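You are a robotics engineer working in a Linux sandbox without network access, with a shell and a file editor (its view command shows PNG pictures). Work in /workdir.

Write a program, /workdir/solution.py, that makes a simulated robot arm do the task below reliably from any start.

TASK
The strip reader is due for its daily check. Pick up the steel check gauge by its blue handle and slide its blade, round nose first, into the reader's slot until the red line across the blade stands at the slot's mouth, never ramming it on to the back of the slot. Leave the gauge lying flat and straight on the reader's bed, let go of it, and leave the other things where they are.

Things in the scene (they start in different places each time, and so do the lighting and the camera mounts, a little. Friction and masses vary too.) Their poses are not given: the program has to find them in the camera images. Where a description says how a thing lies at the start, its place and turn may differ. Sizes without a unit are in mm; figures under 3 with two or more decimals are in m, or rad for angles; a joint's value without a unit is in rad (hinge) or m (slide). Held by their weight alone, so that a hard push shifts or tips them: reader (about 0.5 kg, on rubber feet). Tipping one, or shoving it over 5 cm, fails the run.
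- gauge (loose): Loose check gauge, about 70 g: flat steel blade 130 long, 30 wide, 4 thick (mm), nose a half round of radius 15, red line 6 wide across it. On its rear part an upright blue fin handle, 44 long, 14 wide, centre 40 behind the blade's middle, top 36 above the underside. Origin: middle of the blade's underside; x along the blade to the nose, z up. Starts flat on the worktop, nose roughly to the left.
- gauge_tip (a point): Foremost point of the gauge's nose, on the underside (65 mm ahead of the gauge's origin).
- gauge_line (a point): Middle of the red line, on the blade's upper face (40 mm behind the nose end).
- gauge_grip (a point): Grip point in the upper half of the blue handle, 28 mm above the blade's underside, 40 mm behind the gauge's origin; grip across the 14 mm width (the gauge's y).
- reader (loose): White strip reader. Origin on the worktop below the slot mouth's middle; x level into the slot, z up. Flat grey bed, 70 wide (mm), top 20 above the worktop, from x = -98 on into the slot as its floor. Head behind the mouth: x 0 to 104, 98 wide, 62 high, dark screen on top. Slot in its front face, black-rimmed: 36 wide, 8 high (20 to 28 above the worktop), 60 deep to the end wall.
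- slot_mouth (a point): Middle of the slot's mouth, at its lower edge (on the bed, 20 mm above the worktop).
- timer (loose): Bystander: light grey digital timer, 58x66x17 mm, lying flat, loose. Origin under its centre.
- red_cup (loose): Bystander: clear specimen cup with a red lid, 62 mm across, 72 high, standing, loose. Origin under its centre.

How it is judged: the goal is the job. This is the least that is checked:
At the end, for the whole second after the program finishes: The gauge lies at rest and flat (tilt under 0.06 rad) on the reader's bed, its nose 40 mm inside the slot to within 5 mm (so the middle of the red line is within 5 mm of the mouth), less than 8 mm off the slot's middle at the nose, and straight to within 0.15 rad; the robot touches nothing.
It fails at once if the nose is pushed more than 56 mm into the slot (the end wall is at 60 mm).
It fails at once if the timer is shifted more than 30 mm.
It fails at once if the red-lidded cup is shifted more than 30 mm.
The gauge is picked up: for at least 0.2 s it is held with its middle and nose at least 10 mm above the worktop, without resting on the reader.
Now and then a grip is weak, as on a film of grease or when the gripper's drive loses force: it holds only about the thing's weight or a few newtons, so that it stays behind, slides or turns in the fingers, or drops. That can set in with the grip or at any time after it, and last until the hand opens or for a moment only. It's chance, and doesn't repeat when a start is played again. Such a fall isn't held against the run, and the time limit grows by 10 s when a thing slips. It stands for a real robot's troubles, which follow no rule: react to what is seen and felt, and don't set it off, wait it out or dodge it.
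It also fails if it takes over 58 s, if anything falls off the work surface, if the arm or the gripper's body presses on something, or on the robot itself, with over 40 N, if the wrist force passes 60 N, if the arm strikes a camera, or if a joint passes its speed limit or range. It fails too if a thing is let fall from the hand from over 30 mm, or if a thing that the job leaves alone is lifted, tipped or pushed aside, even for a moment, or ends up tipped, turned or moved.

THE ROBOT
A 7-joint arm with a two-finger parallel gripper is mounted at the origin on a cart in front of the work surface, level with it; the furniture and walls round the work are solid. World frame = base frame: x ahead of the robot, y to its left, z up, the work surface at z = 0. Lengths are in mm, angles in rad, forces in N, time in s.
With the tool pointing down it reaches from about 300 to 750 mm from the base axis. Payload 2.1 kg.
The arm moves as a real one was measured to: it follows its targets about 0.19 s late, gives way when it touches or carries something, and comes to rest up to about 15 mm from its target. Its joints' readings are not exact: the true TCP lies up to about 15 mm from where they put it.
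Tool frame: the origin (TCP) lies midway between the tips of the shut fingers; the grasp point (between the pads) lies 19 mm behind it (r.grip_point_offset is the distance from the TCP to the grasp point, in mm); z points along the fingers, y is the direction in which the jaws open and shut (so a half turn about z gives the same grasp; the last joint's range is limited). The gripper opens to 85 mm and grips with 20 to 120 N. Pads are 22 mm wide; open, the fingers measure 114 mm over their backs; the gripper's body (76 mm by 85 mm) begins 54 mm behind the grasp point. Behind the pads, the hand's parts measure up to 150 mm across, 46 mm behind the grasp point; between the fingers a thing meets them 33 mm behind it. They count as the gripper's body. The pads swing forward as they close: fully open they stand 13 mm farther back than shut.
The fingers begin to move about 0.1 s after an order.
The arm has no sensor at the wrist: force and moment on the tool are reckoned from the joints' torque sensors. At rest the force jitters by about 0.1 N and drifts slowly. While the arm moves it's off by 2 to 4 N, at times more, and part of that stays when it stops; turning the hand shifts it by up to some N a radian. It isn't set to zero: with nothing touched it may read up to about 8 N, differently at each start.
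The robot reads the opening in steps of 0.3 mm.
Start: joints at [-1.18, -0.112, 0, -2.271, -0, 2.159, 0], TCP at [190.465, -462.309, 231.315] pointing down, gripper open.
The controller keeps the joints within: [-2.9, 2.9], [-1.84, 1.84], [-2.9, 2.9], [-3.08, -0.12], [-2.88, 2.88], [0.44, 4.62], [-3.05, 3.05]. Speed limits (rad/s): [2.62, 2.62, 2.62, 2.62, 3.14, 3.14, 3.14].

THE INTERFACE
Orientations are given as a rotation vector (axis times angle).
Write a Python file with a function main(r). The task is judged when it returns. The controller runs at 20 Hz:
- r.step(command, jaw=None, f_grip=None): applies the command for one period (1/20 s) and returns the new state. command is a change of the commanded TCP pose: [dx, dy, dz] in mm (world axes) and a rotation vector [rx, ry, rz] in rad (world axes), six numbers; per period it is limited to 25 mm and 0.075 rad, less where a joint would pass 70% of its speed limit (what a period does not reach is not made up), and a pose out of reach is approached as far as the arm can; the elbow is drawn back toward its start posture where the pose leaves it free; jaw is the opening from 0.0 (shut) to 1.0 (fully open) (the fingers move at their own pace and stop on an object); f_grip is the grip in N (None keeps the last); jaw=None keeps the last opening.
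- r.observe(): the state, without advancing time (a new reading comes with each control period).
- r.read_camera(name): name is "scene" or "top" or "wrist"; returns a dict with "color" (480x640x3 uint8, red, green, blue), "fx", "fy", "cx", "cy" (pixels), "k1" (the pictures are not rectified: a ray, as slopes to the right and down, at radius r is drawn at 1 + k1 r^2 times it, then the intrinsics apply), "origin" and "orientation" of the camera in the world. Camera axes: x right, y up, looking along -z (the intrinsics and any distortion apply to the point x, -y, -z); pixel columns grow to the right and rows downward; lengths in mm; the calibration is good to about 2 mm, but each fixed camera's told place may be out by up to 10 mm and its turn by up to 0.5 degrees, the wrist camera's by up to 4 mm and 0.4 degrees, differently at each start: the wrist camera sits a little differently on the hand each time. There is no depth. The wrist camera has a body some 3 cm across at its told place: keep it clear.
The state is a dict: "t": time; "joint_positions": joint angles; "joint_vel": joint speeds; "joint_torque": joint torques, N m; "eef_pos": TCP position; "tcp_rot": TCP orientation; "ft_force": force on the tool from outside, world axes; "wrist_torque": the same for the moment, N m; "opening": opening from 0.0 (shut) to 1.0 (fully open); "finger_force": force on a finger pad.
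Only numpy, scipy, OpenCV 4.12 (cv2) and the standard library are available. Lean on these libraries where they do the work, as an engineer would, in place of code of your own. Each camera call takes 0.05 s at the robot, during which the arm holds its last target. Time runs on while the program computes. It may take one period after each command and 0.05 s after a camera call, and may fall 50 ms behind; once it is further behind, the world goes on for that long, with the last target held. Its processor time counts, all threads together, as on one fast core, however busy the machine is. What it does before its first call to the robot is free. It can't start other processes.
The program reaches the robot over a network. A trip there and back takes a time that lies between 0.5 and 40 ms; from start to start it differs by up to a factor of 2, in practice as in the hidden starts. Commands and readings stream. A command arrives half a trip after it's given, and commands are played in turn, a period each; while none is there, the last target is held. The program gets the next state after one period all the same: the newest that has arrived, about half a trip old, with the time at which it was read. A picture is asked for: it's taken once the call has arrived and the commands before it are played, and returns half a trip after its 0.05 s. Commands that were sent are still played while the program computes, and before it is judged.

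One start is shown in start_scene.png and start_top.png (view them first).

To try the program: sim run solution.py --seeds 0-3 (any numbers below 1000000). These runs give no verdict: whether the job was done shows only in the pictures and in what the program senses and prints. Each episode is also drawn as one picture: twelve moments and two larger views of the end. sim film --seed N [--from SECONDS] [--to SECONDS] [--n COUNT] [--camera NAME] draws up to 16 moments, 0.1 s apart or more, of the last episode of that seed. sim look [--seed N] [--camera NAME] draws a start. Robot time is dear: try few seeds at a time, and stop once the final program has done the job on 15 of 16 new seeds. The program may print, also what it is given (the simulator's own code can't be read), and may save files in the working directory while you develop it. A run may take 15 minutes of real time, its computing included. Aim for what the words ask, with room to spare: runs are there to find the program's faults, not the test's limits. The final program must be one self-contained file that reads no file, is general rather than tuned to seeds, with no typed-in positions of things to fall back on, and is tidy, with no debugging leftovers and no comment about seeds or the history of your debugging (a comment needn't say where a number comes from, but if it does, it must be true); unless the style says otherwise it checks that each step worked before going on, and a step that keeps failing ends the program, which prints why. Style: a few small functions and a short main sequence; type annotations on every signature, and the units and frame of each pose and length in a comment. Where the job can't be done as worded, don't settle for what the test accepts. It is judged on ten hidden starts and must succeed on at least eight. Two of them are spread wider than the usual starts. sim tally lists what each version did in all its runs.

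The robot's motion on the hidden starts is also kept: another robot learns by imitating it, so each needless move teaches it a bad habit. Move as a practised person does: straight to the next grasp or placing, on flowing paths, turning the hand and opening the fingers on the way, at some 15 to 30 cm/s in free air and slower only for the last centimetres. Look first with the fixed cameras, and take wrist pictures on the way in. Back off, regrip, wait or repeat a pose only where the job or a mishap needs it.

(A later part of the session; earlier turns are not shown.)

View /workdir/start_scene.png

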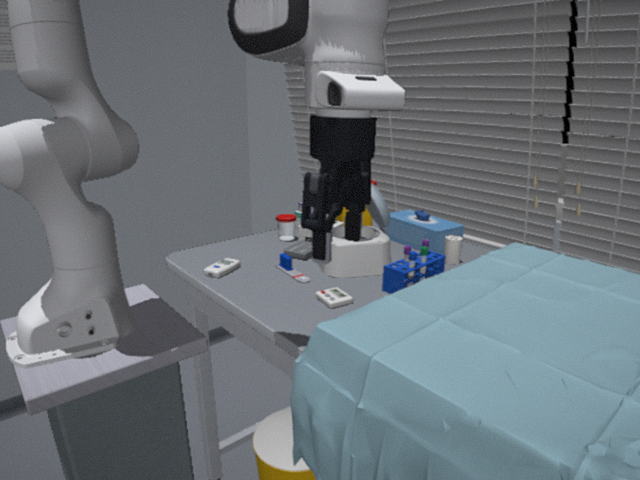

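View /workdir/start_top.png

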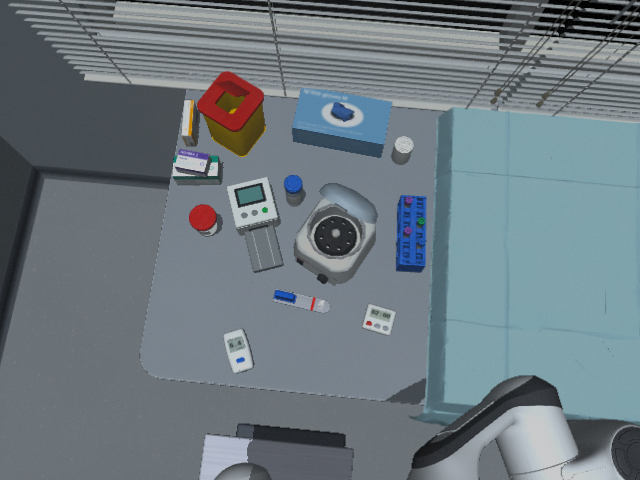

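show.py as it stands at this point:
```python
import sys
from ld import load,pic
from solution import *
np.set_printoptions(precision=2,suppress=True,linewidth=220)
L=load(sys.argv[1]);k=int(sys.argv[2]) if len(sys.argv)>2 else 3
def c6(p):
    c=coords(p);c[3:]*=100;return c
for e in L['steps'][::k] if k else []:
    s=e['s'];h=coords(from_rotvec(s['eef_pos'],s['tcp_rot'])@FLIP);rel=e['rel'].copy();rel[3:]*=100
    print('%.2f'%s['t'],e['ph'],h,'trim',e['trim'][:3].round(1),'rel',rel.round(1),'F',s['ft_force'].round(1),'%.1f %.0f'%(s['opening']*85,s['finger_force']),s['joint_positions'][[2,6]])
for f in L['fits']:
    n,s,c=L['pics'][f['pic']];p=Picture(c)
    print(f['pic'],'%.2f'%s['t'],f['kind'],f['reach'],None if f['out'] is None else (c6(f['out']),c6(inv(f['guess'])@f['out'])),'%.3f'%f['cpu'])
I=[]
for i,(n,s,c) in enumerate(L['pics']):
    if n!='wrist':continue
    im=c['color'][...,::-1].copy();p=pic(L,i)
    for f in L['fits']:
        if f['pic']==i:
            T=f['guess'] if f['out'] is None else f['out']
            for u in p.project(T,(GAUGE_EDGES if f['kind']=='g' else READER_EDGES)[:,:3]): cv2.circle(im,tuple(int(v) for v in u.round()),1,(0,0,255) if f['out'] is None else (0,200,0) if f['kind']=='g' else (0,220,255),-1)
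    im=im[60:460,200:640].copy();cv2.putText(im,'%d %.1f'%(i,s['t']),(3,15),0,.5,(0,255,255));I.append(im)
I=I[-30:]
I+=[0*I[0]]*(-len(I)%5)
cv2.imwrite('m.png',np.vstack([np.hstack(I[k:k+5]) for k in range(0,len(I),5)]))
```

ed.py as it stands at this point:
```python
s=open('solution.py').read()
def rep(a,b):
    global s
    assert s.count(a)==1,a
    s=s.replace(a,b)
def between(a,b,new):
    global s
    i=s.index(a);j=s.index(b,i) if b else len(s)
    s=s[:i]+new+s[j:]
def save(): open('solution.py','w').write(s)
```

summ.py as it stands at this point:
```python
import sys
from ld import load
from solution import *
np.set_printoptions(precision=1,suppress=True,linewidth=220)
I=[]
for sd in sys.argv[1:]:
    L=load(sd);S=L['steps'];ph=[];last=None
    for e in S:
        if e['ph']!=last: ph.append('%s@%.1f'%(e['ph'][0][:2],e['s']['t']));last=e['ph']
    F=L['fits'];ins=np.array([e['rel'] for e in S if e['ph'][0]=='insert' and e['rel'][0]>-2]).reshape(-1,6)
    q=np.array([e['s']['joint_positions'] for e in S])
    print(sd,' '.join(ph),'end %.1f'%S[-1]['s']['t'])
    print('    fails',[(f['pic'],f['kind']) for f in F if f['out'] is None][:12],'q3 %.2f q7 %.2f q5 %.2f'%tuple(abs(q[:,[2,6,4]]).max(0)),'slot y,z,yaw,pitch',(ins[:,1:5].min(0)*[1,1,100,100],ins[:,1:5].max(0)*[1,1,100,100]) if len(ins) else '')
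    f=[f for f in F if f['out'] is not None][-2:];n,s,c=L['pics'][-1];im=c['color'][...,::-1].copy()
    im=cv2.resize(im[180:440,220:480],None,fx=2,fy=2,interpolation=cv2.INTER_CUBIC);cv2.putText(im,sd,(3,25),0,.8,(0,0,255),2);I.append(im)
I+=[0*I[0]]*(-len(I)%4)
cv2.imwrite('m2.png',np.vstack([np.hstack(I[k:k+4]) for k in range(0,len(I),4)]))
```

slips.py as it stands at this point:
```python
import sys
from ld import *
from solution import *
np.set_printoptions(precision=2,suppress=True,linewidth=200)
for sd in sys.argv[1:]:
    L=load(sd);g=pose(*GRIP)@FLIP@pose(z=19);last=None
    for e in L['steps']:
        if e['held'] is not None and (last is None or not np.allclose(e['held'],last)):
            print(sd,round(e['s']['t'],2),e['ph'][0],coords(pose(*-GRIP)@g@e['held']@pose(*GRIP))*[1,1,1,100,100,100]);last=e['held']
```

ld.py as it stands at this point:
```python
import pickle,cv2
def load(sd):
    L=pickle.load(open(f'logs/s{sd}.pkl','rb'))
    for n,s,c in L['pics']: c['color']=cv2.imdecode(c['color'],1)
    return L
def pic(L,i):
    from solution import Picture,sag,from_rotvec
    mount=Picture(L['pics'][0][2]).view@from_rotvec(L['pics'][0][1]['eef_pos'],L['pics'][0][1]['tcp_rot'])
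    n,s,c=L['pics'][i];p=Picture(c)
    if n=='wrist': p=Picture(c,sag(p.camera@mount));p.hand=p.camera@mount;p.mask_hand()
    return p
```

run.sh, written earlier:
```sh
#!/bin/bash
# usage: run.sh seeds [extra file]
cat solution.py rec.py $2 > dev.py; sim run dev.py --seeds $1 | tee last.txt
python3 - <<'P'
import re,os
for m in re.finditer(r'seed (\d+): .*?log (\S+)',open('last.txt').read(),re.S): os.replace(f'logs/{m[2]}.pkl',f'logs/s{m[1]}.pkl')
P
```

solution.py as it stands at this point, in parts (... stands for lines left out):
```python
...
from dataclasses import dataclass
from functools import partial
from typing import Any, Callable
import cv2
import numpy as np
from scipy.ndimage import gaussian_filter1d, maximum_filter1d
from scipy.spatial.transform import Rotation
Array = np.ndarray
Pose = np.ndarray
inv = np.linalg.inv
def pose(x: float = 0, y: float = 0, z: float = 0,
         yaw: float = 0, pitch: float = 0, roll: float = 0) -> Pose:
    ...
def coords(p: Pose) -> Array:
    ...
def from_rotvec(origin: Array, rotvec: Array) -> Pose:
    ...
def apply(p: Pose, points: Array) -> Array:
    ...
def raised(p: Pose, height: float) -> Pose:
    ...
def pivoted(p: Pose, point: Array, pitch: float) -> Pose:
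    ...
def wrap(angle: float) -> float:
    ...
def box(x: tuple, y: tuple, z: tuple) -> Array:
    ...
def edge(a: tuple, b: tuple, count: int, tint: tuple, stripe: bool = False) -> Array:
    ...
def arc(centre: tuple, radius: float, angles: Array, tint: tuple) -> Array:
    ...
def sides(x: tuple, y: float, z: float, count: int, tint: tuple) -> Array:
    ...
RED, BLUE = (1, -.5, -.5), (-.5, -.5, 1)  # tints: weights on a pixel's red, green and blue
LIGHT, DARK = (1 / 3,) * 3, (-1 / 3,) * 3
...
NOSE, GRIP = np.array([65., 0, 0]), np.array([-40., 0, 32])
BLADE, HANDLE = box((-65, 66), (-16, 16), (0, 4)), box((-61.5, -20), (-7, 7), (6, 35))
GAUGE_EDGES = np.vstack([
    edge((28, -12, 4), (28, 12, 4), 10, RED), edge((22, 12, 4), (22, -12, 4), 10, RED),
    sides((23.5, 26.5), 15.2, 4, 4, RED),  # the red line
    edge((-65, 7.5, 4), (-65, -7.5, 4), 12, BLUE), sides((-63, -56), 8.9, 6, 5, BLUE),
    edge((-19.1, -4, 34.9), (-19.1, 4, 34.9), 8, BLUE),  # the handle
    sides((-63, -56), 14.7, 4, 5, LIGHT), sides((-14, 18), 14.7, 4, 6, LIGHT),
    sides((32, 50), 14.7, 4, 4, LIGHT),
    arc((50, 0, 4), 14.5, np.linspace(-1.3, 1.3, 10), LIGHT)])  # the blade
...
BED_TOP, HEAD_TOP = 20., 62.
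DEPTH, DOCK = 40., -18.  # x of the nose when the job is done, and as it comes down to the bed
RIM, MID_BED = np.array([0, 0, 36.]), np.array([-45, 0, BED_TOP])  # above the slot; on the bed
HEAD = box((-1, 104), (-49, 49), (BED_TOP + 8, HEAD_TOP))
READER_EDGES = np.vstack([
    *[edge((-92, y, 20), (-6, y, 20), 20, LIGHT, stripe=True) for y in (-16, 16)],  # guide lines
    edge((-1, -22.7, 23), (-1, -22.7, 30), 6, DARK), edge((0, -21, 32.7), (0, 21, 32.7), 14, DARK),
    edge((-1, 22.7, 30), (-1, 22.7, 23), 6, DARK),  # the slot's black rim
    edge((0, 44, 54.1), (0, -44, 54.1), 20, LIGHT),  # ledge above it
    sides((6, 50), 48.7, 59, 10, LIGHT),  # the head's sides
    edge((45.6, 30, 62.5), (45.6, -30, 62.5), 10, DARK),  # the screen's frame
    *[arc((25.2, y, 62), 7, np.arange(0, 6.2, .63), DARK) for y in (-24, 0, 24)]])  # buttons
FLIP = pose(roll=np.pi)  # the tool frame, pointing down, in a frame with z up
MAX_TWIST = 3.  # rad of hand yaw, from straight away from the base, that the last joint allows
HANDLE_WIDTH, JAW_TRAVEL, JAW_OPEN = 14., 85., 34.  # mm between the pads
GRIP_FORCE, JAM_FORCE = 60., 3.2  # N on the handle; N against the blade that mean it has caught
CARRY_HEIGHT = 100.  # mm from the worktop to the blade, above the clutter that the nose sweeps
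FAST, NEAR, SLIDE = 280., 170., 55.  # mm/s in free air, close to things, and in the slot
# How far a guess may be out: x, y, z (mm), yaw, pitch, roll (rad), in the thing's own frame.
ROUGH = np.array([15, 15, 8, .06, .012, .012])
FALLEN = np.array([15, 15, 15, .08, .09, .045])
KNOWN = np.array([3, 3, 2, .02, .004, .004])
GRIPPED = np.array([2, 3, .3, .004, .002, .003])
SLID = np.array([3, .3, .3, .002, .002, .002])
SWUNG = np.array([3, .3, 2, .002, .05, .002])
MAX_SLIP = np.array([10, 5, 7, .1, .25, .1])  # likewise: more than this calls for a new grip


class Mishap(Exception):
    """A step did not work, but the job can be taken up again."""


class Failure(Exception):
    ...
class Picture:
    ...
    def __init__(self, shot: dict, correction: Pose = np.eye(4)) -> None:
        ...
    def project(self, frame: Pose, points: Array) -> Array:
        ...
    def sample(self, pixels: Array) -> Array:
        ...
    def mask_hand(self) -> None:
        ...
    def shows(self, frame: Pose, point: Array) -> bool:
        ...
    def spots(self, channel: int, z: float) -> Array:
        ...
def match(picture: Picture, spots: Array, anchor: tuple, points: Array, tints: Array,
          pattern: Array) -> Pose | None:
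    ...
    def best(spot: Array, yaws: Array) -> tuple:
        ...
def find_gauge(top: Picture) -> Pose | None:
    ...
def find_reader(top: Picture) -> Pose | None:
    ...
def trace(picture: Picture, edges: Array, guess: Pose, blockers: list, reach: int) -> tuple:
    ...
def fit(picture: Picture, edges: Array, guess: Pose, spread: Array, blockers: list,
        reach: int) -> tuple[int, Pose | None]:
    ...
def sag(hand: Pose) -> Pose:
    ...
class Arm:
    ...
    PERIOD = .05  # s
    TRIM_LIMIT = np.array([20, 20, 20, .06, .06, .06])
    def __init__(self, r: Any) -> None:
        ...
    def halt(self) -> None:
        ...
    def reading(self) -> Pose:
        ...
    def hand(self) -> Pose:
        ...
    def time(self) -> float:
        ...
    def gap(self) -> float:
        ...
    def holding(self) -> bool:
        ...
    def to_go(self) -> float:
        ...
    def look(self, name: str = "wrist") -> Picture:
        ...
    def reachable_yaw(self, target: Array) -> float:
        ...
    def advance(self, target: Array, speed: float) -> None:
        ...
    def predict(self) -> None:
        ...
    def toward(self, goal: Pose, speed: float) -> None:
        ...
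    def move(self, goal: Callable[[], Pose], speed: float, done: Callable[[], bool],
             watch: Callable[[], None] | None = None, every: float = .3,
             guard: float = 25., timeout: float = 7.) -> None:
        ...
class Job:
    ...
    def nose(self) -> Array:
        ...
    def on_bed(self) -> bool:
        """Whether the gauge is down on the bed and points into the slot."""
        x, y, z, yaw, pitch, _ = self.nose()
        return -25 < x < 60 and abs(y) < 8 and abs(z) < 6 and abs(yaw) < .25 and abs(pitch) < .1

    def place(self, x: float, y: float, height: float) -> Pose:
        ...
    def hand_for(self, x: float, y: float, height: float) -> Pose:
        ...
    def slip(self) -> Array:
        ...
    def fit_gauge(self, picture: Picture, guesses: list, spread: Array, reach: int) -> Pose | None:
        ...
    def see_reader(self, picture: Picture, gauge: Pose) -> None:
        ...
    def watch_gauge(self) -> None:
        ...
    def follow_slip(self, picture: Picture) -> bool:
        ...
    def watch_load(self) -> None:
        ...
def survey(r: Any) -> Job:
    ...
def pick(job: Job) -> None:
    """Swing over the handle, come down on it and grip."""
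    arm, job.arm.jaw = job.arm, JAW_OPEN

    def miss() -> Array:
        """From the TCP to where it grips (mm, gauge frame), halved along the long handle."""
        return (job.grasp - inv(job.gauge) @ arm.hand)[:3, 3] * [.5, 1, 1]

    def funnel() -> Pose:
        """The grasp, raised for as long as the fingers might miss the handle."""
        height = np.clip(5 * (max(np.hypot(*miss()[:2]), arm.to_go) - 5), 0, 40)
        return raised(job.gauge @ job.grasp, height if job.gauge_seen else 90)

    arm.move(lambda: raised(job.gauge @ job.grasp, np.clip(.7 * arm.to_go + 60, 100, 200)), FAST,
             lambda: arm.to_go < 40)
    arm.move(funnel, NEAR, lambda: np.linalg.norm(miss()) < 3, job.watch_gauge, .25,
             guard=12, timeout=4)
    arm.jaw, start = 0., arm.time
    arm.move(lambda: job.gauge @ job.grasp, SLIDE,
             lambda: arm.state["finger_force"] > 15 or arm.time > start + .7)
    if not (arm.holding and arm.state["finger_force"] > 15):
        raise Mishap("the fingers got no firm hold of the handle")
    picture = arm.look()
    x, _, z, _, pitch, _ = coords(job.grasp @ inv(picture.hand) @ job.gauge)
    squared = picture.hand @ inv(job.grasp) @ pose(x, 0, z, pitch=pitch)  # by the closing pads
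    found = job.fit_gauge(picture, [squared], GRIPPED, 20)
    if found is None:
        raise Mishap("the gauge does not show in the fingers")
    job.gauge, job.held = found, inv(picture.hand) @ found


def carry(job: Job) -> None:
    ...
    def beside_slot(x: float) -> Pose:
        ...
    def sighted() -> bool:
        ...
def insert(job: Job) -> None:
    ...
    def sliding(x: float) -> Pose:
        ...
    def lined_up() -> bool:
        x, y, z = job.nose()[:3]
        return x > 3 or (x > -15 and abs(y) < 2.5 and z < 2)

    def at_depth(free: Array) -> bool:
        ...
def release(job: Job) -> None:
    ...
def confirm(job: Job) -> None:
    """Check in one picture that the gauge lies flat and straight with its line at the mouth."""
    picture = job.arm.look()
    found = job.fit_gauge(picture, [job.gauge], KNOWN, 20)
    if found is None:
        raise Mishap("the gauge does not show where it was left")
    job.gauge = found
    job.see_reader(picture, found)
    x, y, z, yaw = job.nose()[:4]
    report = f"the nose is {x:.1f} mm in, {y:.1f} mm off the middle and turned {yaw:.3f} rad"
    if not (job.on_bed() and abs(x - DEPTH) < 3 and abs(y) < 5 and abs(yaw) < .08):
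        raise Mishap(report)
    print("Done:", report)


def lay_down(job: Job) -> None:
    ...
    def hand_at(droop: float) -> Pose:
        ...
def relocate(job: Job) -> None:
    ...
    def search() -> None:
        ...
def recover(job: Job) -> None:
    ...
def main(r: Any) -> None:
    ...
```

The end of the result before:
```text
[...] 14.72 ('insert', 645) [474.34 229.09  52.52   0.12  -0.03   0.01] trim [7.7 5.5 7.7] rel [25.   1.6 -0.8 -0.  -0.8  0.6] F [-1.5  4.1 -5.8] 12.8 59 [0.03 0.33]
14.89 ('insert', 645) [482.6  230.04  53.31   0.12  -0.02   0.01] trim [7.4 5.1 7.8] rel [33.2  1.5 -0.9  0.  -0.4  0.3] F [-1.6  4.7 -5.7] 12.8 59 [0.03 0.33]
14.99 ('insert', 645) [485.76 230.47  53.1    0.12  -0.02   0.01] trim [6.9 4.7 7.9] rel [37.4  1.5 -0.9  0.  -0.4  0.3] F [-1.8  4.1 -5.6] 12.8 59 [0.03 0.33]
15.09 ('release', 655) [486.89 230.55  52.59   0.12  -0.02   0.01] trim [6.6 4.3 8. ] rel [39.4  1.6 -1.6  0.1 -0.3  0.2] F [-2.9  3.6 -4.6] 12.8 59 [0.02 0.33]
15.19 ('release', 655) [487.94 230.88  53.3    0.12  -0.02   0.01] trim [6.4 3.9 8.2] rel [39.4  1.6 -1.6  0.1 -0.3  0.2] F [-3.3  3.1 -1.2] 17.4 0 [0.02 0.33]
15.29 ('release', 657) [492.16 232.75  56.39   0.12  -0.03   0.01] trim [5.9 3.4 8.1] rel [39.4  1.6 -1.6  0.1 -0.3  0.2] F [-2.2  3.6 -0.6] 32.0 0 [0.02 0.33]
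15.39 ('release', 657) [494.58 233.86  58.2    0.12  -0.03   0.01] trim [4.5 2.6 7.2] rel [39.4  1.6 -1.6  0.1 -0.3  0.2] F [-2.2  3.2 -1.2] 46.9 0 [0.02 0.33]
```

```bash
cd /workdir && python3 show.py 44 2 | grep "^[0-9.]* (" | awk '$1>2.8&&$1<4.7' | cut -c1-200; python3 show.py 27 3 | grep "^[0-9.]* (" | awk '$1>9.3&&$1<13.3' | cut -c1-200; python3 show.py 27 0 | awk '$2>6&&$3=="r"' | cut -c1-200; sim film --seed 27 --from 8.5 --to 16 --n 16 --camera wrist
```

```text
2.83 ('pick', 581) [ 474.69 -192.23  131.19    1.84    0.     -0.02] trim [ 1.3 -5.3 -1.9] rel [-158.4 -130.8  -20.   176.     0.    -0. ] F [-0.9 -4.7  1.4] 34.1 0 [ 0.17 -2.22]
2.93 ('pick', 581) [ 484.23 -185.14  120.57    1.94    0.01   -0.02] trim [ 1.7 -6.1 -2. ] rel [-158.4 -130.8  -20.   176.     0.    -0. ] F [-1.6 -4.3  1.9] 34.1 0 [ 0.17 -2.3 ]
3.10 ('pick', 581) [ 493.01 -174.33   93.97    2.09    0.01   -0.02] trim [ 2.1 -6.4 -1.8] rel [-158.3 -130.8  -20.   175.8   -0.1   -0. ] F [-1.1 -3.  -0.2] 34.1 0 [ 0.18 -2.4 ]
3.20 ('pick', 581) [ 494.74 -171.03   79.99    2.12    0.     -0.01] trim [ 2.9 -6.6 -0.9] rel [-158.3 -130.8  -20.   175.8   -0.1   -0. ] F [-1.2 -3.6  0.2] 34.1 0 [ 0.18 -2.42]
3.36 ('pick', 581) [ 498.84 -169.81   63.43    2.17    0.01   -0.01] trim [ 3.8 -6.4 -0.4] rel [-157.6 -130.7  -19.8  174.7   -0.3   -0. ] F [ 0.1 -3.3  0.5] 34.1 0 [ 0.18 -2.45]
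3.46 ('pick', 581) [ 500.02 -169.77   52.3     2.18    0.01   -0.02] trim [ 4.  -6.  -0.6] rel [-157.6 -130.7  -19.8  174.7   -0.3   -0. ] F [-0.4 -5.1  0.7] 34.1 0 [ 0.17 -2.45]
3.62 ('pick', 581) [ 498.2  -169.06   32.59    2.18    0.     -0.01] trim [ 4.3 -5.8 -0.7] rel [-157.5 -130.6  -19.7  174.5   -0.4   -0. ] F [-0.2 -4.2  0.5] 34.1 0 [ 0.16 -2.45]
3.73 ('pick', 581) [ 498.26 -169.18   26.38    2.18    0.     -0.01] trim [ 4.7 -5.8 -0.3] rel [-157.5 -130.6  -19.7  174.5   -0.4   -0. ] F [-1.6 -4.7  0.7] 34.1 0 [ 0.15 -2.45]
3.88 ('pick', 584) [ 500.16 -170.93   24.89    2.18    0.01   -0.01] trim [ 5.  -5.6 -0.3] rel [-157.4 -130.6  -19.8  174.5   -0.3   -0. ] F [-1.4 -4.   0. ] 34.1 0 [ 0.14 -2.45]
3.98 ('pick', 584) [ 500.66 -170.88   25.04    2.19    0.01   -0.01] trim [ 4.9 -5.1 -0.7] rel [-157.4 -130.6  -19.8  174.5   -0.3   -0. ] F [-1.4 -4.1 -0.1] 29.2 0 [ 0.14 -2.45]
4.08 ('pick', 584) [ 501.07 -170.12   24.96    2.19    0.01   -0.01] trim [ 4.6 -4.6 -1.2] rel [-157.4 -130.6  -19.8  174.5   -0.3   -0. ] F [-1.3 -3.9 -0.1] 14.6 1 [ 0.13 -2.45]
4.25 ('carry', 614) [ 502.2  -169.85   25.2     2.19    0.01   -0.01] trim [ 4.2 -4.3 -1.7] rel [-154.5 -129.9  -19.6  175.4   -0.2    0. ] F [-1.5 -3.3  0.9] 12.5 61 [ 0.13 -2.45]
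4.35 ('carry', 614) [ 502.3  -169.85   25.23    2.19    0.01   -0.01] trim [ 3.7 -4.  -1.9] rel [-154.4 -129.8  -20.2  175.6   -0.1    0.2] F [-1.7 -3.5  0.5] 12.5 61 [ 0.12 -2.45]
4.45 ('carry', 614) [ 503.1  -170.3    26.66    2.19    0.02   -0.01] trim [ 3.1 -3.8 -1.8] rel [-154.2 -130.   -19.9  175.6    0.     0.2] F [-1.5 -3.3 -2.1] 12.5 61 [ 0.12 -2.45]
4.61 ('carry', 615) [ 506.59 -173.09   40.78    2.19    0.03   -0.01] trim [ 2.1 -3.3 -0.7] rel [-152.1 -133.5  -12.   175.6    1.    -0.2] F [ 0.1 -2.9 -3.5] 12.5 61 [ 0.12 -2.45]
9.37 ('release', 657) [454.32 230.21  47.13   0.11  -0.08   0.01] trim [-4.5 -0.   0.9] rel [11.5 -0.1 -1.7 -1.1  0.6  0.1] F [-0.8  1.7  0.5] 49.9 0 [0.16 0.48]
9.52 ('release', 657) [456.34 232.3   56.51   0.1   -0.09   0.01] trim [-5.5 -0.9  2.5] rel [11.5 -0.1 -1.7 -1.1  0.6  0.1] F [-0.9  1.3  0.9] 49.9 0 [0.16 0.48]
9.67 ('release', 657) [456.18 230.28  78.54   0.09  -0.08   0.01] trim [-7.3 -2.   3.8] rel [11.5 -0.1 -1.7 -1.1  0.6  0.1] F [-0.4  2.9  1.1] 49.9 0 [0.16 0.46]
9.82 ('release', 657) [456.25 230.11 102.96   0.1   -0.09   0.01] trim [-9.1 -2.6  4. ] rel [11.5 -0.1 -1.7 -1.1  0.6  0.1] F [-1.2  2.9  1.2] 49.9 0 [0.15 0.44]
10.03 ('pick', 581) [451.59 228.77 114.18   0.1   -0.09   0.01] trim [-10.5  -3.1   3.1] rel [ 11.2   0.6 -11.4  -5.8   0.4  -0.4] F [-2.1  3.3 -0.4] 49.9 0 [0.15 0.43]
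10.25 ('pick', 581) [449.71 227.25 120.69   0.08  -0.05   0.  ] trim [-9.8 -2.7  3.1] rel [ 11.3   0.8 -11.1  -5.6   0.5  -0.4] F [-2.5  1.9 -0.9] 34.1 0 [0.14 0.43]
10.40 ('pick', 581) [455.17 230.4  127.98   0.07  -0.05   0.  ] trim [-8.6 -1.5  2.1] rel [ 11.3   0.8 -11.1  -5.6   0.5  -0.4] F [-2.8  2.4  0.6] 34.1 0 [0.13 0.43]
10.61 ('pick', 581) [450.3  229.67 113.16   0.07  -0.02  -0.  ] trim [-7.1 -0.3  0.7] rel [ 11.    0.5 -11.2  -5.6   0.8  -0.5] F [-2.3  2.1  1.2] 34.1 0 [0.13 0.43]
10.82 ('pick', 581) [452.45 231.72  78.67   0.07  -0.01   0.  ] trim [-3.9  1.4  0.1] rel [ 11.4   0.5 -11.3  -5.7   0.1  -0.3] F [-1.7  4.   0.3] 34.1 0 [0.11 0.43]
11.03 ('pick', 581) [453.74 233.35  51.86   0.06  -0.     0.01] trim [-1.6  2.3 -0.2] rel [ 11.    0.5 -11.1  -5.6   0.5  -0.3] F [-0.9  2.8  1.2] 34.1 0 [0.1  0.43]
11.18 ('pick', 581) [454.75 234.44  43.85   0.06  -0.     0.01] trim [ 0.4  2.7 -0.3] rel [ 11.    0.5 -11.1  -5.6   0.5  -0.3] F [-1.4  3.4  1.4] 34.1 0 [0.1  0.43]
11.40 ('pick', 584) [457.7  235.47  42.86   0.06  -0.01   0.01] trim [ 1.6  2.5 -0.8] rel [ 10.9   0.4 -11.7  -5.6   0.7  -0.4] F [-2.   3.2  1.2] 34.1 0 [0.09 0.43]
11.55 ('pick', 584) [457.93 235.24  42.77   0.06  -0.01   0.01] trim [ 2.2  2.2 -1.3] rel [ 10.9   0.4 -11.7  -5.6   0.7  -0.4] F [-2.3  3.7  2.1] 14.6 1 [0.08 0.43]
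11.76 ('carry', 614) [458.84 235.59  42.97   0.07  -0.01   0.01] trim [ 2.6  1.9 -2. ] rel [ 12.2   3.2 -11.7  -5.8   0.7   0.1] F [-2.6  2.9  2.6] 12.8 60 [0.07 0.43]
11.91 ('carry', 614) [460.05 236.21  44.12   0.07  -0.01   0.01] trim [ 2.7  1.5 -2.4] rel [ 12.7   3.5 -11.4  -5.8   0.6   0. ] F [-2.1  2.6 -1.1] 12.8 59 [0.07 0.43]
12.12 ('carry', 617) [460.67 235.28  60.73   0.07  -0.01   0.  ] trim [ 1.6  0.9 -0.4] rel [15.7  3.6  1.2 -5.8  0.4 -0.1] F [-1.5  2.1 -7.9] 12.8 59 [0.07 0.43]
12.33 ('carry', 619) [465.87 239.72  99.04   0.08  -0.03   0.  ] trim [0.7 1.  4.6] rel [14.5  2.8 21.4 -5.5  1.3 -1.1] F [-2.2  3.5 -5.1] 12.8 59 [0.07 0.42]
12.48 ('carry', 620) [464.31 240.52 120.87   0.1   -0.04   0.  ] trim [-1.2  0.3  8. ] rel [23.7 12.3 63.8 -2.9 -2.5 -0.2] F [-1.6  3.6 -4.9] 12.8 59 [0.07 0.41]
12.70 ('carry', 620) [445.61 229.26 126.8    0.11  -0.01  -0.  ] trim [-1.7  0.4 10. ] rel [ 5.5  5.9 73.4 -1.1  0.2 -1. ] F [-0.9  4.3 -5.2] 12.8 59 [0.07 0.38]
12.85 ('carry', 620) [433.49 223.4  116.53   0.12  -0.    -0.01] trim [-1.5  0.8 11.2] rel [-8.8  1.3 66.4 -0.4  1.5 -1.4] F [-0.9  4.1 -3.6] 12.8 59 [0.07 0.37]
13.06 ('carry', 620) [423.69 218.77  89.33   0.12  -0.    -0.  ] trim [-0.6  1.5 11.6] rel [-21.8  -2.2  41.1   0.    1.7  -0.9] F [-1.8  3.3 -3.7] 12.8 59 [0.07 0.36]
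13.28 ('carry', 620) [423.23 219.    65.06   0.12  -0.     0.  ] trim [ 1.6  2.9 11. ] rel [-25.2  -3.3  21.5  -0.1   1.9  -0.6] F [-0.5  3.2 -6. ] 12.8 59 [0.06 0.36]
14 6.05 r 6 (array([536.75, 236.17,  -0.84,  11.44,  -0.53,   0.  ]), array([-0.32,  0.27,  0.15,  0.02,  0.  ,  0.  ])) 0.008
15 6.22 r 6 (array([536.46, 236.22,  -0.68,  11.37,  -0.55,  -0.  ]), array([-0.28,  0.08,  0.16, -0.06, -0.02, -0.  ])) 0.004
16 6.38 r 6 (array([535.61, 236.01,   0.09,  11.36,  -0.59,   0.02]), array([-0.87, -0.11,  0.78, -0.02, -0.04,  0.02])) 0.004
17 6.55 r 6 (array([535.17, 235.79,   0.33,  11.3 ,  -0.63,   0.02]), array([-0.46, -0.16,  0.24, -0.05, -0.04,  0.01])) 0.004
18 6.87 r 6 (array([534.74, 235.51,   0.54,  11.27,  -0.67,  -0.  ]), array([-0.45, -0.23,  0.21, -0.03, -0.04, -0.03])) 0.008
19 7.23 r 13 (array([534.65, 235.05,   0.69,  11.21,  -0.66,   0.  ]), array([-0.14, -0.45,  0.15, -0.07,  0.  ,  0.  ])) 0.012
20 7.55 r 10 None 0.004
25 9.93 r 40 (array([543.07, 234.36,  10.31,  12.15,  -0.64,  -0.03]), array([ 8.35, -1.63,  2.06,  0.94,  0.02, -0.02])) 0.016
34 12.60 r 7 None 0.000
42 15.96 r 9 None 0.008
43 16.12 r 40 (array([575.24, 237.24,   0.15,  17.26,  -0.78,   0.  ]), array([ 32.21,  -1.03, -10.36,   5.11,  -0.14,   0.06])) 0.012
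55 20.42 r 9 (array([575.85, 237.45,  -1.27,  17.45,  -0.75,   0.03]), array([ 0.63,  0.11, -1.43,  0.19,  0.03,  0.03])) 0.012
picture: /workdir/pics/part_1_27.png
```

View /workdir/pics/part_1_27.png

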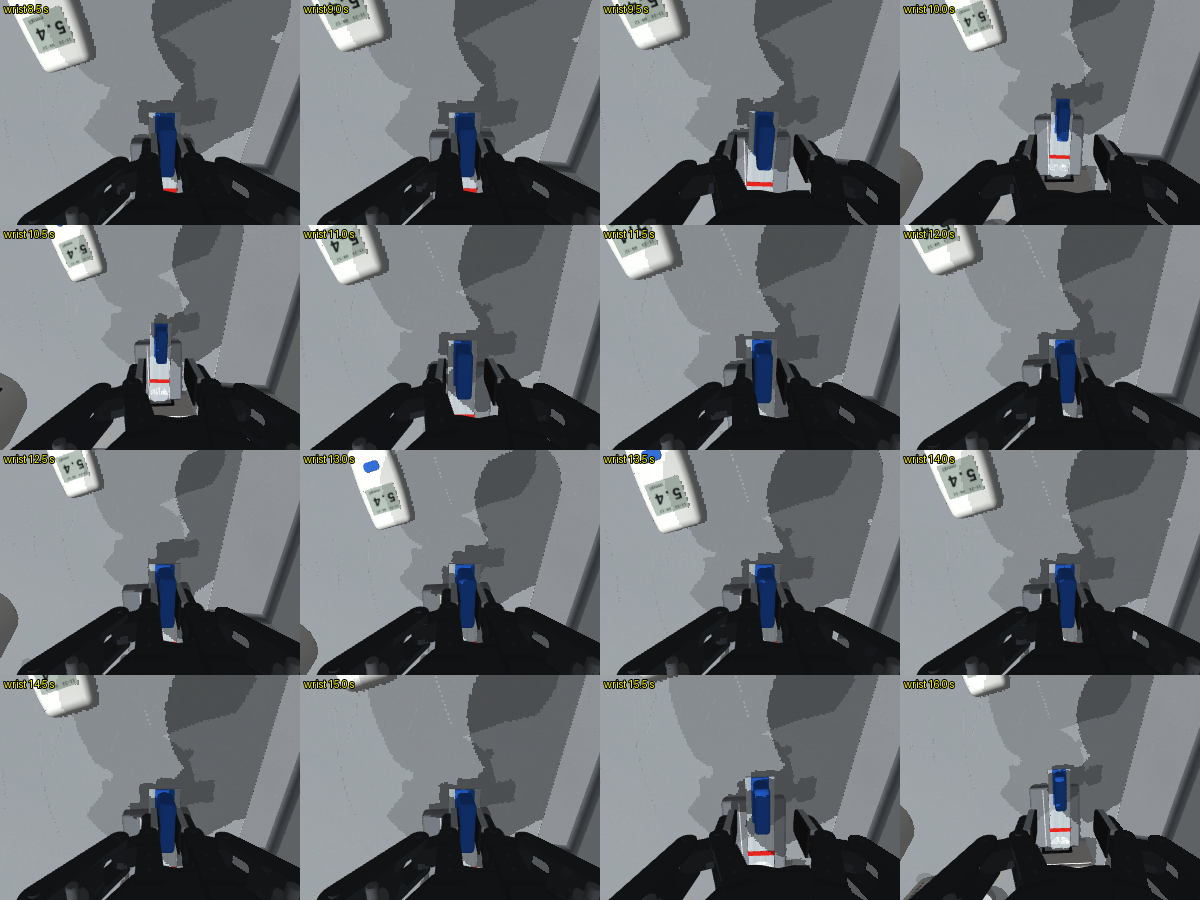

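```bash
cd /workdir && python3 show.py 41 2 | grep "^[0-9.]* (" | awk '$1>16.2&&$1<17.3||$1>20&&$1<21' | cut -c1-200; python3 show.py 41 0 | awk '$2>16&&$2<21' | cut -c1-200; python3 - <<'P'
import pickle,glob
from solution import *
np.set_printoptions(precision=2,suppress=True,linewidth=200)
for fn in sorted(glob.glob('logs/s*.pkl')):
    L=pickle.load(open(fn,'rb'));R=[f for f in L['fits'] if f['kind']=='r' and f['out'] is not None]
    if R: print(fn,coords(inv(R[0]['guess'])@R[0]['out'])*[1,1,1,100,100,100],'total',coords(inv(R[0]['guess'])@R[-1]['out'])*[1,1,1,100,100,100])
P
```

```text
16.29 ('insert', 644) [477.52 158.83  48.51   0.36  -0.02  -0.  ] trim [ 3.1  0.7 -2.1] rel [-9.7  0.2  2.5 -0.2  0.6  0.3] F [-0.4 -0.5  2.7] 12.5 61 [0.21 0.04]
16.39 ('insert', 645) [478.47 158.98  47.32   0.36  -0.02  -0.  ] trim [ 3.5  0.9 -2.5] rel [-7.7 -0.2  0.1 -0.2  0.8  0.3] F [-0.5 -0.3  2.7] 12.5 61 [0.21 0.04]
16.49 ('insert', 645) [480.63 159.82  47.31   0.36  -0.02  -0.  ] trim [ 4.   1.2 -2.7] rel [-6.5 -0.3 -0.7 -0.2  0.8  0.2] F [-0.2 -0.5  2.7] 12.5 61 [0.2  0.04]
16.65 ('insert', 645) [487.81 162.9   48.51   0.36  -0.03  -0.  ] trim [ 4.   1.2 -3.1] rel [ 0.4  0.   0.9 -0.   0.1  0.1] F [-1.3 -0.5  2.5] 12.5 61 [0.19 0.04]
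16.75 ('insert', 645) [492.8  164.97  48.65   0.36  -0.03  -0.  ] trim [ 3.5  1.  -3.6] rel [ 5.7  0.4  1.8  0.1 -0.4  0. ] F [-1.6 -0.   1.8] 12.5 61 [0.18 0.04]
16.92 ('insert', 645) [501.74 168.07  47.78   0.36  -0.04  -0.  ] trim [ 3.   0.7 -4. ] rel [11.4  0.4  1.8  0.1 -0.8  0.1] F [-1.9 -0.7  2.4] 14.3 0 [0.17 0.04]
17.02 ('insert', 645) [506.22 169.73  47.44   0.36  -0.04  -0.  ] trim [ 2.4  0.5 -4.1] rel [20.5  0.1  0.8  0.1 -0.9  0. ] F [-2.2 -1.   1.5] 14.3 0 [0.17 0.04]
17.12 ('insert', 645) [510.79 171.39  47.62   0.36  -0.03  -0.01] trim [ 2.   0.4 -4.2] rel [25.   0.1  0.3  0.1 -0.6  0. ] F [-1.2 -0.3  1.8] 14.3 0 [0.16 0.04]
17.28 ('release', 655) [518.6  174.18  47.88   0.36  -0.03  -0.01] trim [ 1.6  0.2 -4.3] rel [13.8  0.1 -0.2  0.  -0.4 -0.1] F [-1.  -0.7  1.6] 14.3 0 [0.15 0.04]
20.02 ('pick', 584) [496.58 166.04  46.97   0.39  -0.03   0.  ] trim [ 3.   0.9 -3.2] rel [13.4  3.1  0.9  3.3 -0.1  1.2] F [ 0.1 -0.3  0.8] 29.2 0 [ 0.09 -0.04]
20.12 ('pick', 584) [497.04 165.85  46.59   0.39  -0.03   0.  ] trim [ 3.3  1.1 -3.6] rel [13.4  3.1  0.9  3.3 -0.1  1.2] F [-0.1 -0.6  1.1] 14.6 0 [ 0.08 -0.04]
20.28 ('insert', 644) [497.94 165.98  46.81   0.39  -0.03  -0.  ] trim [ 3.5  1.3 -4. ] rel [14.2  2.2  0.9  3.5 -0.   0.8] F [ 0.2 -0.4  2.6] 12.5 60 [ 0.08 -0.04]
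20.38 ('insert', 645) [497.99 165.96  46.8    0.39  -0.03  -0.  ] trim [ 3.5  1.4 -4.4] rel [14.4  2.2  0.7  3.6 -0.   0.7] F [ 0.1 -0.2  2.9] 12.5 60 [ 0.08 -0.04]
20.48 ('insert', 645) [498.68 166.33  46.57   0.39  -0.03  -0.  ] trim [ 3.5  1.7 -4.8] rel [14.6  2.3  0.7  3.6 -0.   0.6] F [ 0.1 -0.3  1.5] 14.0 3 [ 0.07 -0.04]
20.65 ('insert', 645) [504.89 169.35  46.48   0.39  -0.04  -0.  ] trim [ 3.3  1.8 -5.1] rel [19.7  2.3  0.7  3.3 -0.4  0.4] F [0.7 0.3 2.3] 14.0 1 [ 0.06 -0.03]
20.75 ('insert', 645) [510.05 171.64  46.36   0.38  -0.04  -0.  ] trim [ 2.9  1.8 -5.3] rel [24.9  2.3  0.9  2.8 -0.8  0.3] F [0.4 0.2 2.1] 14.0 1 [ 0.06 -0.02]
20.92 ('release', 655) [517.46 174.77  45.65   0.37  -0.04  -0.01] trim [ 2.3  1.8 -5.4] rel [19.   1.5  0.6  2.1 -1.1  0.3] F [-0.5 -0.9  2.7] 14.0 1 [ 0.05 -0.01]
43 16.24 g 16 (array([501.83, 168.3 ,  26.75,  36.14,  -0.18,  -0.11]), array([-0.24,  0.02,  0.1 ,  0.05, -0.01,  0.  ])) 0.004
44 16.55 g 16 (array([506.67, 169.58,  24.05,  36.14,  -0.19,  -0.29]), array([-0.24, -0.01,  0.07,  0.01, -0.01, -0.  ])) 0.012
45 16.87 g 16 (array([521.9 , 175.89,  25.32,  36.36,  -1.68,  -0.38]), array([-0.23, -0.  ,  0.06,  0.01, -0.03,  0.  ])) 0.004
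46 17.18 g 16 None 0.010
46 17.18 g 16 None 0.008
46 17.18 g 16 (array([524.4 , 176.6 ,  23.6 ,  36.31,  -1.18,  -0.5 ]), array([-7.78,  0.13, -0.27, -0.09,  0.09, -0.01])) 0.012
46 17.18 g 16 (array([524.39, 176.59,  23.61,  36.31,  -1.18,  -0.5 ]), array([-1.79,  0.13, -0.26, -0.09,  0.09, -0.01])) 0.012
46 17.18 g 16 (array([524.3 , 176.53,  23.79,  36.33,  -1.11,  -0.5 ]), array([ 4.11,  0.1 , -0.08, -0.08,  0.16, -0.01])) 0.008
47 18.15 r 40 (array([572.94, 195.45,   3.63,  35.76,  -1.06,  -0.64]), array([ 1.14,  0.62, -0.81, -0.51, -0.26, -0.2 ])) 0.020
47 18.15 g 50 (array([525.08, 176.69,  23.57,  36.1 ,  -0.3 ,  -0.8 ]), array([ 1.12, -0.16, -0.02, -0.21,  0.9 , -0.31])) 0.016
48 18.42 g 50 (array([525.53, 176.84,  23.77,  36.11,  -0.68,  -1.22]), array([ 0.47, -0.02,  0.19,  0.01, -0.38, -0.42])) 0.020
49 18.68 g 12 (array([525.51, 176.78,  23.69,  35.97,  -0.77,  -1.17]), array([-0.04, -0.05, -0.07, -0.14, -0.09,  0.06])) 0.008
50 18.95 g 12 (array([525.44, 176.87,  23.65,  35.99,  -0.71,  -1.17]), array([-0.03,  0.11, -0.04,  0.02,  0.06, -0.  ])) 0.012
51 19.21 g 12 (array([524.41, 178.35,  23.92,  38.82,  -0.52,  -0.04]), array([-0.44,  1.75,  0.29,  2.83,  0.15,  1.15])) 0.008
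52 19.47 g 12 (array([524.15, 178.64,  23.92,  39.31,  -1.12,   0.26]), array([-0.14,  0.36,  0.  ,  0.49, -0.6 ,  0.31])) 0.004
53 19.73 g 12 (array([524.07, 178.37,  23.9 ,  39.01,  -1.1 ,   0.51]), array([-0.18, -0.22, -0.02, -0.3 ,  0.02,  0.24])) 0.007
54 20.23 g 20 (array([525.22, 177.71,  24.  ,  39.26,  -1.06,   0.12]), array([ 0.81, -0.44,  0.1 ,  0.12,  0.04, -0.  ])) 0.012
55 20.55 g 16 (array([526.17, 178.13,  23.67,  39.43,  -1.05,  -0.16]), array([-0.09,  0.  ,  0.12,  0.01,  0.04, -0.  ])) 0.004
56 20.87 g 16 (array([545.3 , 185.76,  23.48,  37.85,  -2.23,  -0.41]), array([ 4.7 , -0.02,  0.02,  0.04, -0.  , -0.  ])) 0.008
56 20.87 g 16 (array([545.3 , 185.76,  23.48,  37.85,  -2.23,  -0.41]), array([ 4.7 , -0.02,  0.02,  0.04, -0.  , -0.  ])) 0.008
56 20.87 g 16 (array([529.98, 179.75,  22.95,  37.78,  -2.15,  -0.41]), array([-5.77,  0.04, -0.15, -0.03,  0.08, -0.  ])) 0.012
56 20.87 g 16 (array([529.99, 179.73,  23.07,  37.79,  -2.08,  -0.41]), array([ 0.24,  0.02, -0.03, -0.02,  0.15, -0.01])) 0.008
56 20.87 g 16 (array([530.01, 179.71,  23.12,  37.8 ,  -2.07,  -0.41]), array([ 6.25, -0.  ,  0.02, -0.01,  0.15, -0.  ])) 0.012
logs/s100.pkl [ 7.52  1.42 -1.55 -0.03  0.16  0.07] total [ 7.78 -0.89  3.06 -1.11 -0.31 -0.08]
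logs/s101.pkl [ 3.54 -0.68 -0.23  0.91 -0.36 -0.58] total [ 5.21 -0.3   0.91  0.88 -0.48 -0.52]
logs/s102.pkl [-0.67 -3.65  1.4  -0.18 -0.6  -0.44] total [ 0.78 -2.69  0.22 -0.07 -0.6  -0.41]
logs/s103.pkl [ 0.97 -0.15  0.69 -1.43 -0.61 -0.53] total [ 1.4   0.6   0.93 -1.38 -0.68 -0.57]
logs/s104.pkl [ 6.56 -6.97  2.84  0.29 -0.09 -0.35] total [ 7.52 -6.47  2.29  0.13 -0.09 -0.29]
logs/s105.pkl [-4.2   3.52 -0.24  1.06 -0.3  -0.73] total [-4.54  2.43  1.25  0.78 -0.41 -0.73]
logs/s17.pkl [-1.35 -3.26  0.79 -0.06 -0.12 -0.65] total [ 0.26 -2.46  0.33 -0.12 -0.67 -0.08]
logs/s20.pkl [ 5.38  0.74 -0.88 -0.59 -2.06 -1.04] total [ 6.34  5.    0.43 -0.98 -2.31 -0.69]
logs/s27.pkl [ 1.56  3.51  1.13 -0.59 -0.54 -0.  ] total [40.12  0.81  0.71  5.45 -0.75  0.03]
logs/s30.pkl [ 8.26 -1.16  1.98 -1.    0.55 -1.07] total [10.   -1.92  2.81 -0.48  0.3  -1.04]
logs/s34.pkl [ 5.16 -8.45  2.18  0.69 -0.51 -0.09] total [ 7.88 -8.4   1.36  0.5  -1.38  0.19]
logs/s41.pkl [-3.37 -0.41 -0.08 -0.64 -0.59 -0.4 ] total [-2.94 -3.08  0.82 -0.95 -1.24 -0.82]
logs/s5.pkl [-2.57  4.92  0.89 -0.05 -0.43 -0.05] total [-2.98  1.73  0.69 -0.24 -0.58 -0.1 ]
logs/s53.pkl [ 3.17 -4.31  0.74 -0.85 -0.08 -0.86] total [ 3.88 -3.8   0.71 -0.75 -0.1  -0.84]
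logs/s70.pkl [-0.98 -1.67  2.85 -0.24 -1.96 -0.92] total [ 0.04  1.46  2.39 -0.5  -2.14 -0.76]
logs/s73.pkl [-1.53 -6.27 -0.1  -0.42 -0.48 -0.89] total [-0.51 -5.67  0.49 -0.2  -0.47 -0.93]
```

```bash
cd /workdir && cat > e6.py <<'P'
from ed import *
rep("        return -25 < x < 60 and abs(y) < 8 and abs(z) < 6 and abs(yaw) < .25 and abs(pitch) < .1",
    "        return -25 < x < 60 and abs(y) < 12 and -14 < z < 8 and abs(yaw) < .5 and abs(pitch) < .15")
rep('''        x, y, z = job.nose()[:3]
        return x > 3 or (x > -15 and abs(y) < 2.5 and z < 2)''','''        x, y, z, yaw = job.nose()[:4]
        return abs(yaw) < .05 and (x > 3 or (x > -15 and abs(y) < 2.5 and z < 2))''')
rep("MAX_SLIP = np.array([10, 5, 7,","MAX_SLIP = np.array([10, 8, 13,")
rep("arm.to_go) - 5), 0, 40)","arm.to_go) - 6), 0, 40)")
rep('''    arm.move(lambda: raised(job.gauge @ job.grasp, np.clip(.7''','''    def astride(free: Array) -> bool:
        """Whether the pads are in place, or near enough if the hand's side is touching something.

        Free is the force (N, world) on the tool in free air.
        """
        touching = np.linalg.norm(arm.felt - free) > 5
        return np.linalg.norm(miss()) < 3 or (touching and (abs(miss()) < [4, 9, 10]).all())

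    arm.move(lambda: raised(job.gauge @ job.grasp, np.clip(.7''')
rep('''    arm.move(funnel, NEAR, lambda: np.linalg.norm(miss()) < 3, job.watch_gauge, .25,
             guard=12, timeout=4)''','''    arm.move(funnel, NEAR, partial(astride, arm.felt), job.watch_gauge, .25, guard=12, timeout=4)''')
rep('''    job.gauge, job.held = found, inv(picture.hand) @ found
''','''    job.gauge, job.held = found, inv(picture.hand) @ found
    if job.on_bed():  # then the gauge shows how high the bed is
        job.reader = raised(job.reader, job.nose()[2])
''')
open('solution.py','w').write(__import__('ed').s)
P
python3 e6.py
cat > i3.py <<'P'

_ST={}
def _inject(s,ph,j,c,jaw,f):
    # own jaw loosened for a moment in mid-carry
    if ph[0]=='carry' and 't0' not in _ST: _ST['t0']=j.arm.time
    if 't0' in _ST and 1.0<j.arm.time-_ST['t0']<1.3 and jaw<.2: jaw=13.97/85
    return c,jaw,f
P
./run.sh 44 i3.py; ./run.sh 27 i2.py; python3 summ.py 44 27; python3 slips.py 44 27
```

```text
seed 44: ran (20.18 s, 0.3 s of it while the program computed)
  peaks (forces smoothed over 0.04 s; joint_speed as a share of its limit): {'wrist_N': 12.16, 'joint_speed': 0.47}
  printed:
    Attempt 1: the gauge slipped in the fingers
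    Done: the nose is 40.7 mm in, -0.6 mm off the middle and turned 0.004 rad
    log 2233_-799
seed 44 drawn, picture: /workdir/pics/film_32_44.png
1 run
seed 27: ran (15.47 s, 0.21 s of it while the program computed)
  peaks (forces smoothed over 0.04 s; joint_speed as a share of its limit): {'wrist_N': 5.15, 'joint_speed': 0.46}
  printed:
    Attempt 1: the blade caught in the slot
    Done: the nose is 42.0 mm in, 0.3 mm off the middle and turned -0.005 rad
    log 2099_-715
seed 27 drawn, picture: /workdir/pics/film_33_27.png
1 run
44 pi@0.2 pi@2.7 pi@3.9 ca@4.2 ca@4.6 ca@5.4 la@5.7 la@5.9 la@7.0 la@8.7 re@9.1 re@9.3 pi@10.2 pi@10.2 pi@11.7 ca@12.1 ca@12.5 ca@13.2 ca@14.6 ca@15.2 in@15.9 in@16.5 re@17.7 re@17.9 end 18.5
    fails [(11, 'g'), (11, 'g'), (11, 'g'), (11, 'g'), (11, 'g'), (11, 'g'), (33, 'r'), (34, 'r'), (35, 'r'), (36, 'r')] q3 0.18 q7 2.70 q5 0.30 slot y,z,yaw,pitch (array([-0.2, -0.7, -0. , -0.8]), array([0.3, 1.3, 0. , 0.7]))
27 pi@0.2 pi@2.6 pi@3.7 ca@4.1 ca@4.5 ca@5.4 ca@6.6 ca@7.1 in@7.9 in@8.3 re@8.9 re@9.1 pi@9.9 pi@9.9 pi@11.6 in@12.0 in@12.3 re@13.0 re@13.2 end 13.9
    fails [(19, 'r'), (20, 'r'), (36, 'r')] q3 0.66 q7 2.27 q5 0.36 slot y,z,yaw,pitch (array([-0.2, -1.1, -1.1, -1.1]), array([4.5, 1.9, 7.2, 0.8]))
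44 4.25 carry [ 2.61 -3.03 -1.73  0.51  0.17 -0.  ]
44 5.5 carry [ 3.83 -2.88 -4.08  0.51 10.12 -0.  ]
44 5.66 lay_down [ 1.22 -2.73 -4.81  0.47 40.87 -0.02]
44 6.97 lay_down [ 1.22 -2.73 -4.81  0.47 25.   -0.02]
44 12.06 carry [  1.59  -2.78 -11.87   0.48  -0.58   0.  ]
27 4.08 carry [ 0.66  2.09 -1.23 -0.21  0.02 -0.  ]
27 11.97 insert [ 1.62  2.07 -2.31 -0.04 -0.13 -0.  ]
```

```bash
cd /workdir && cat > zoom.py <<'P'
import sys
from ld import *
from solution import *
I=[]
for sd in sys.argv[1:]:
    L=load(sd);i=len(L['pics'])-1;p=pic(L,i)
    R=[f for f in L['fits'] if f['kind']=='r' and f['out'] is not None][-1]['out']
    G=[f for f in L['fits'] if f['kind']=='g' and f['out'] is not None][-1]['out']
    # rectified view on the plane of the blade's top
    x,y=np.mgrid[-105:12:.2,-30:30:.2]
    im=p.sample(p.project(R,np.dstack([x,y,np.full_like(x,24)]))).astype(np.uint8)[...,::-1].copy()
    for v in (-90,-3,0,3): r=int((v+105)/.2);im[r,:50]=(0,255,255);im[r,-50:]=(0,255,255)
    cv2.putText(im,'%s %.1f'%(sd,(inv(R)@G)[0,3]+65),(3,20),0,.6,(0,255,0),2);I.append(im)
cv2.imwrite('m.png',np.hstack(I))
P
python3 zoom.py 44 27 41 73 101 103
```

View /workdir/m.png

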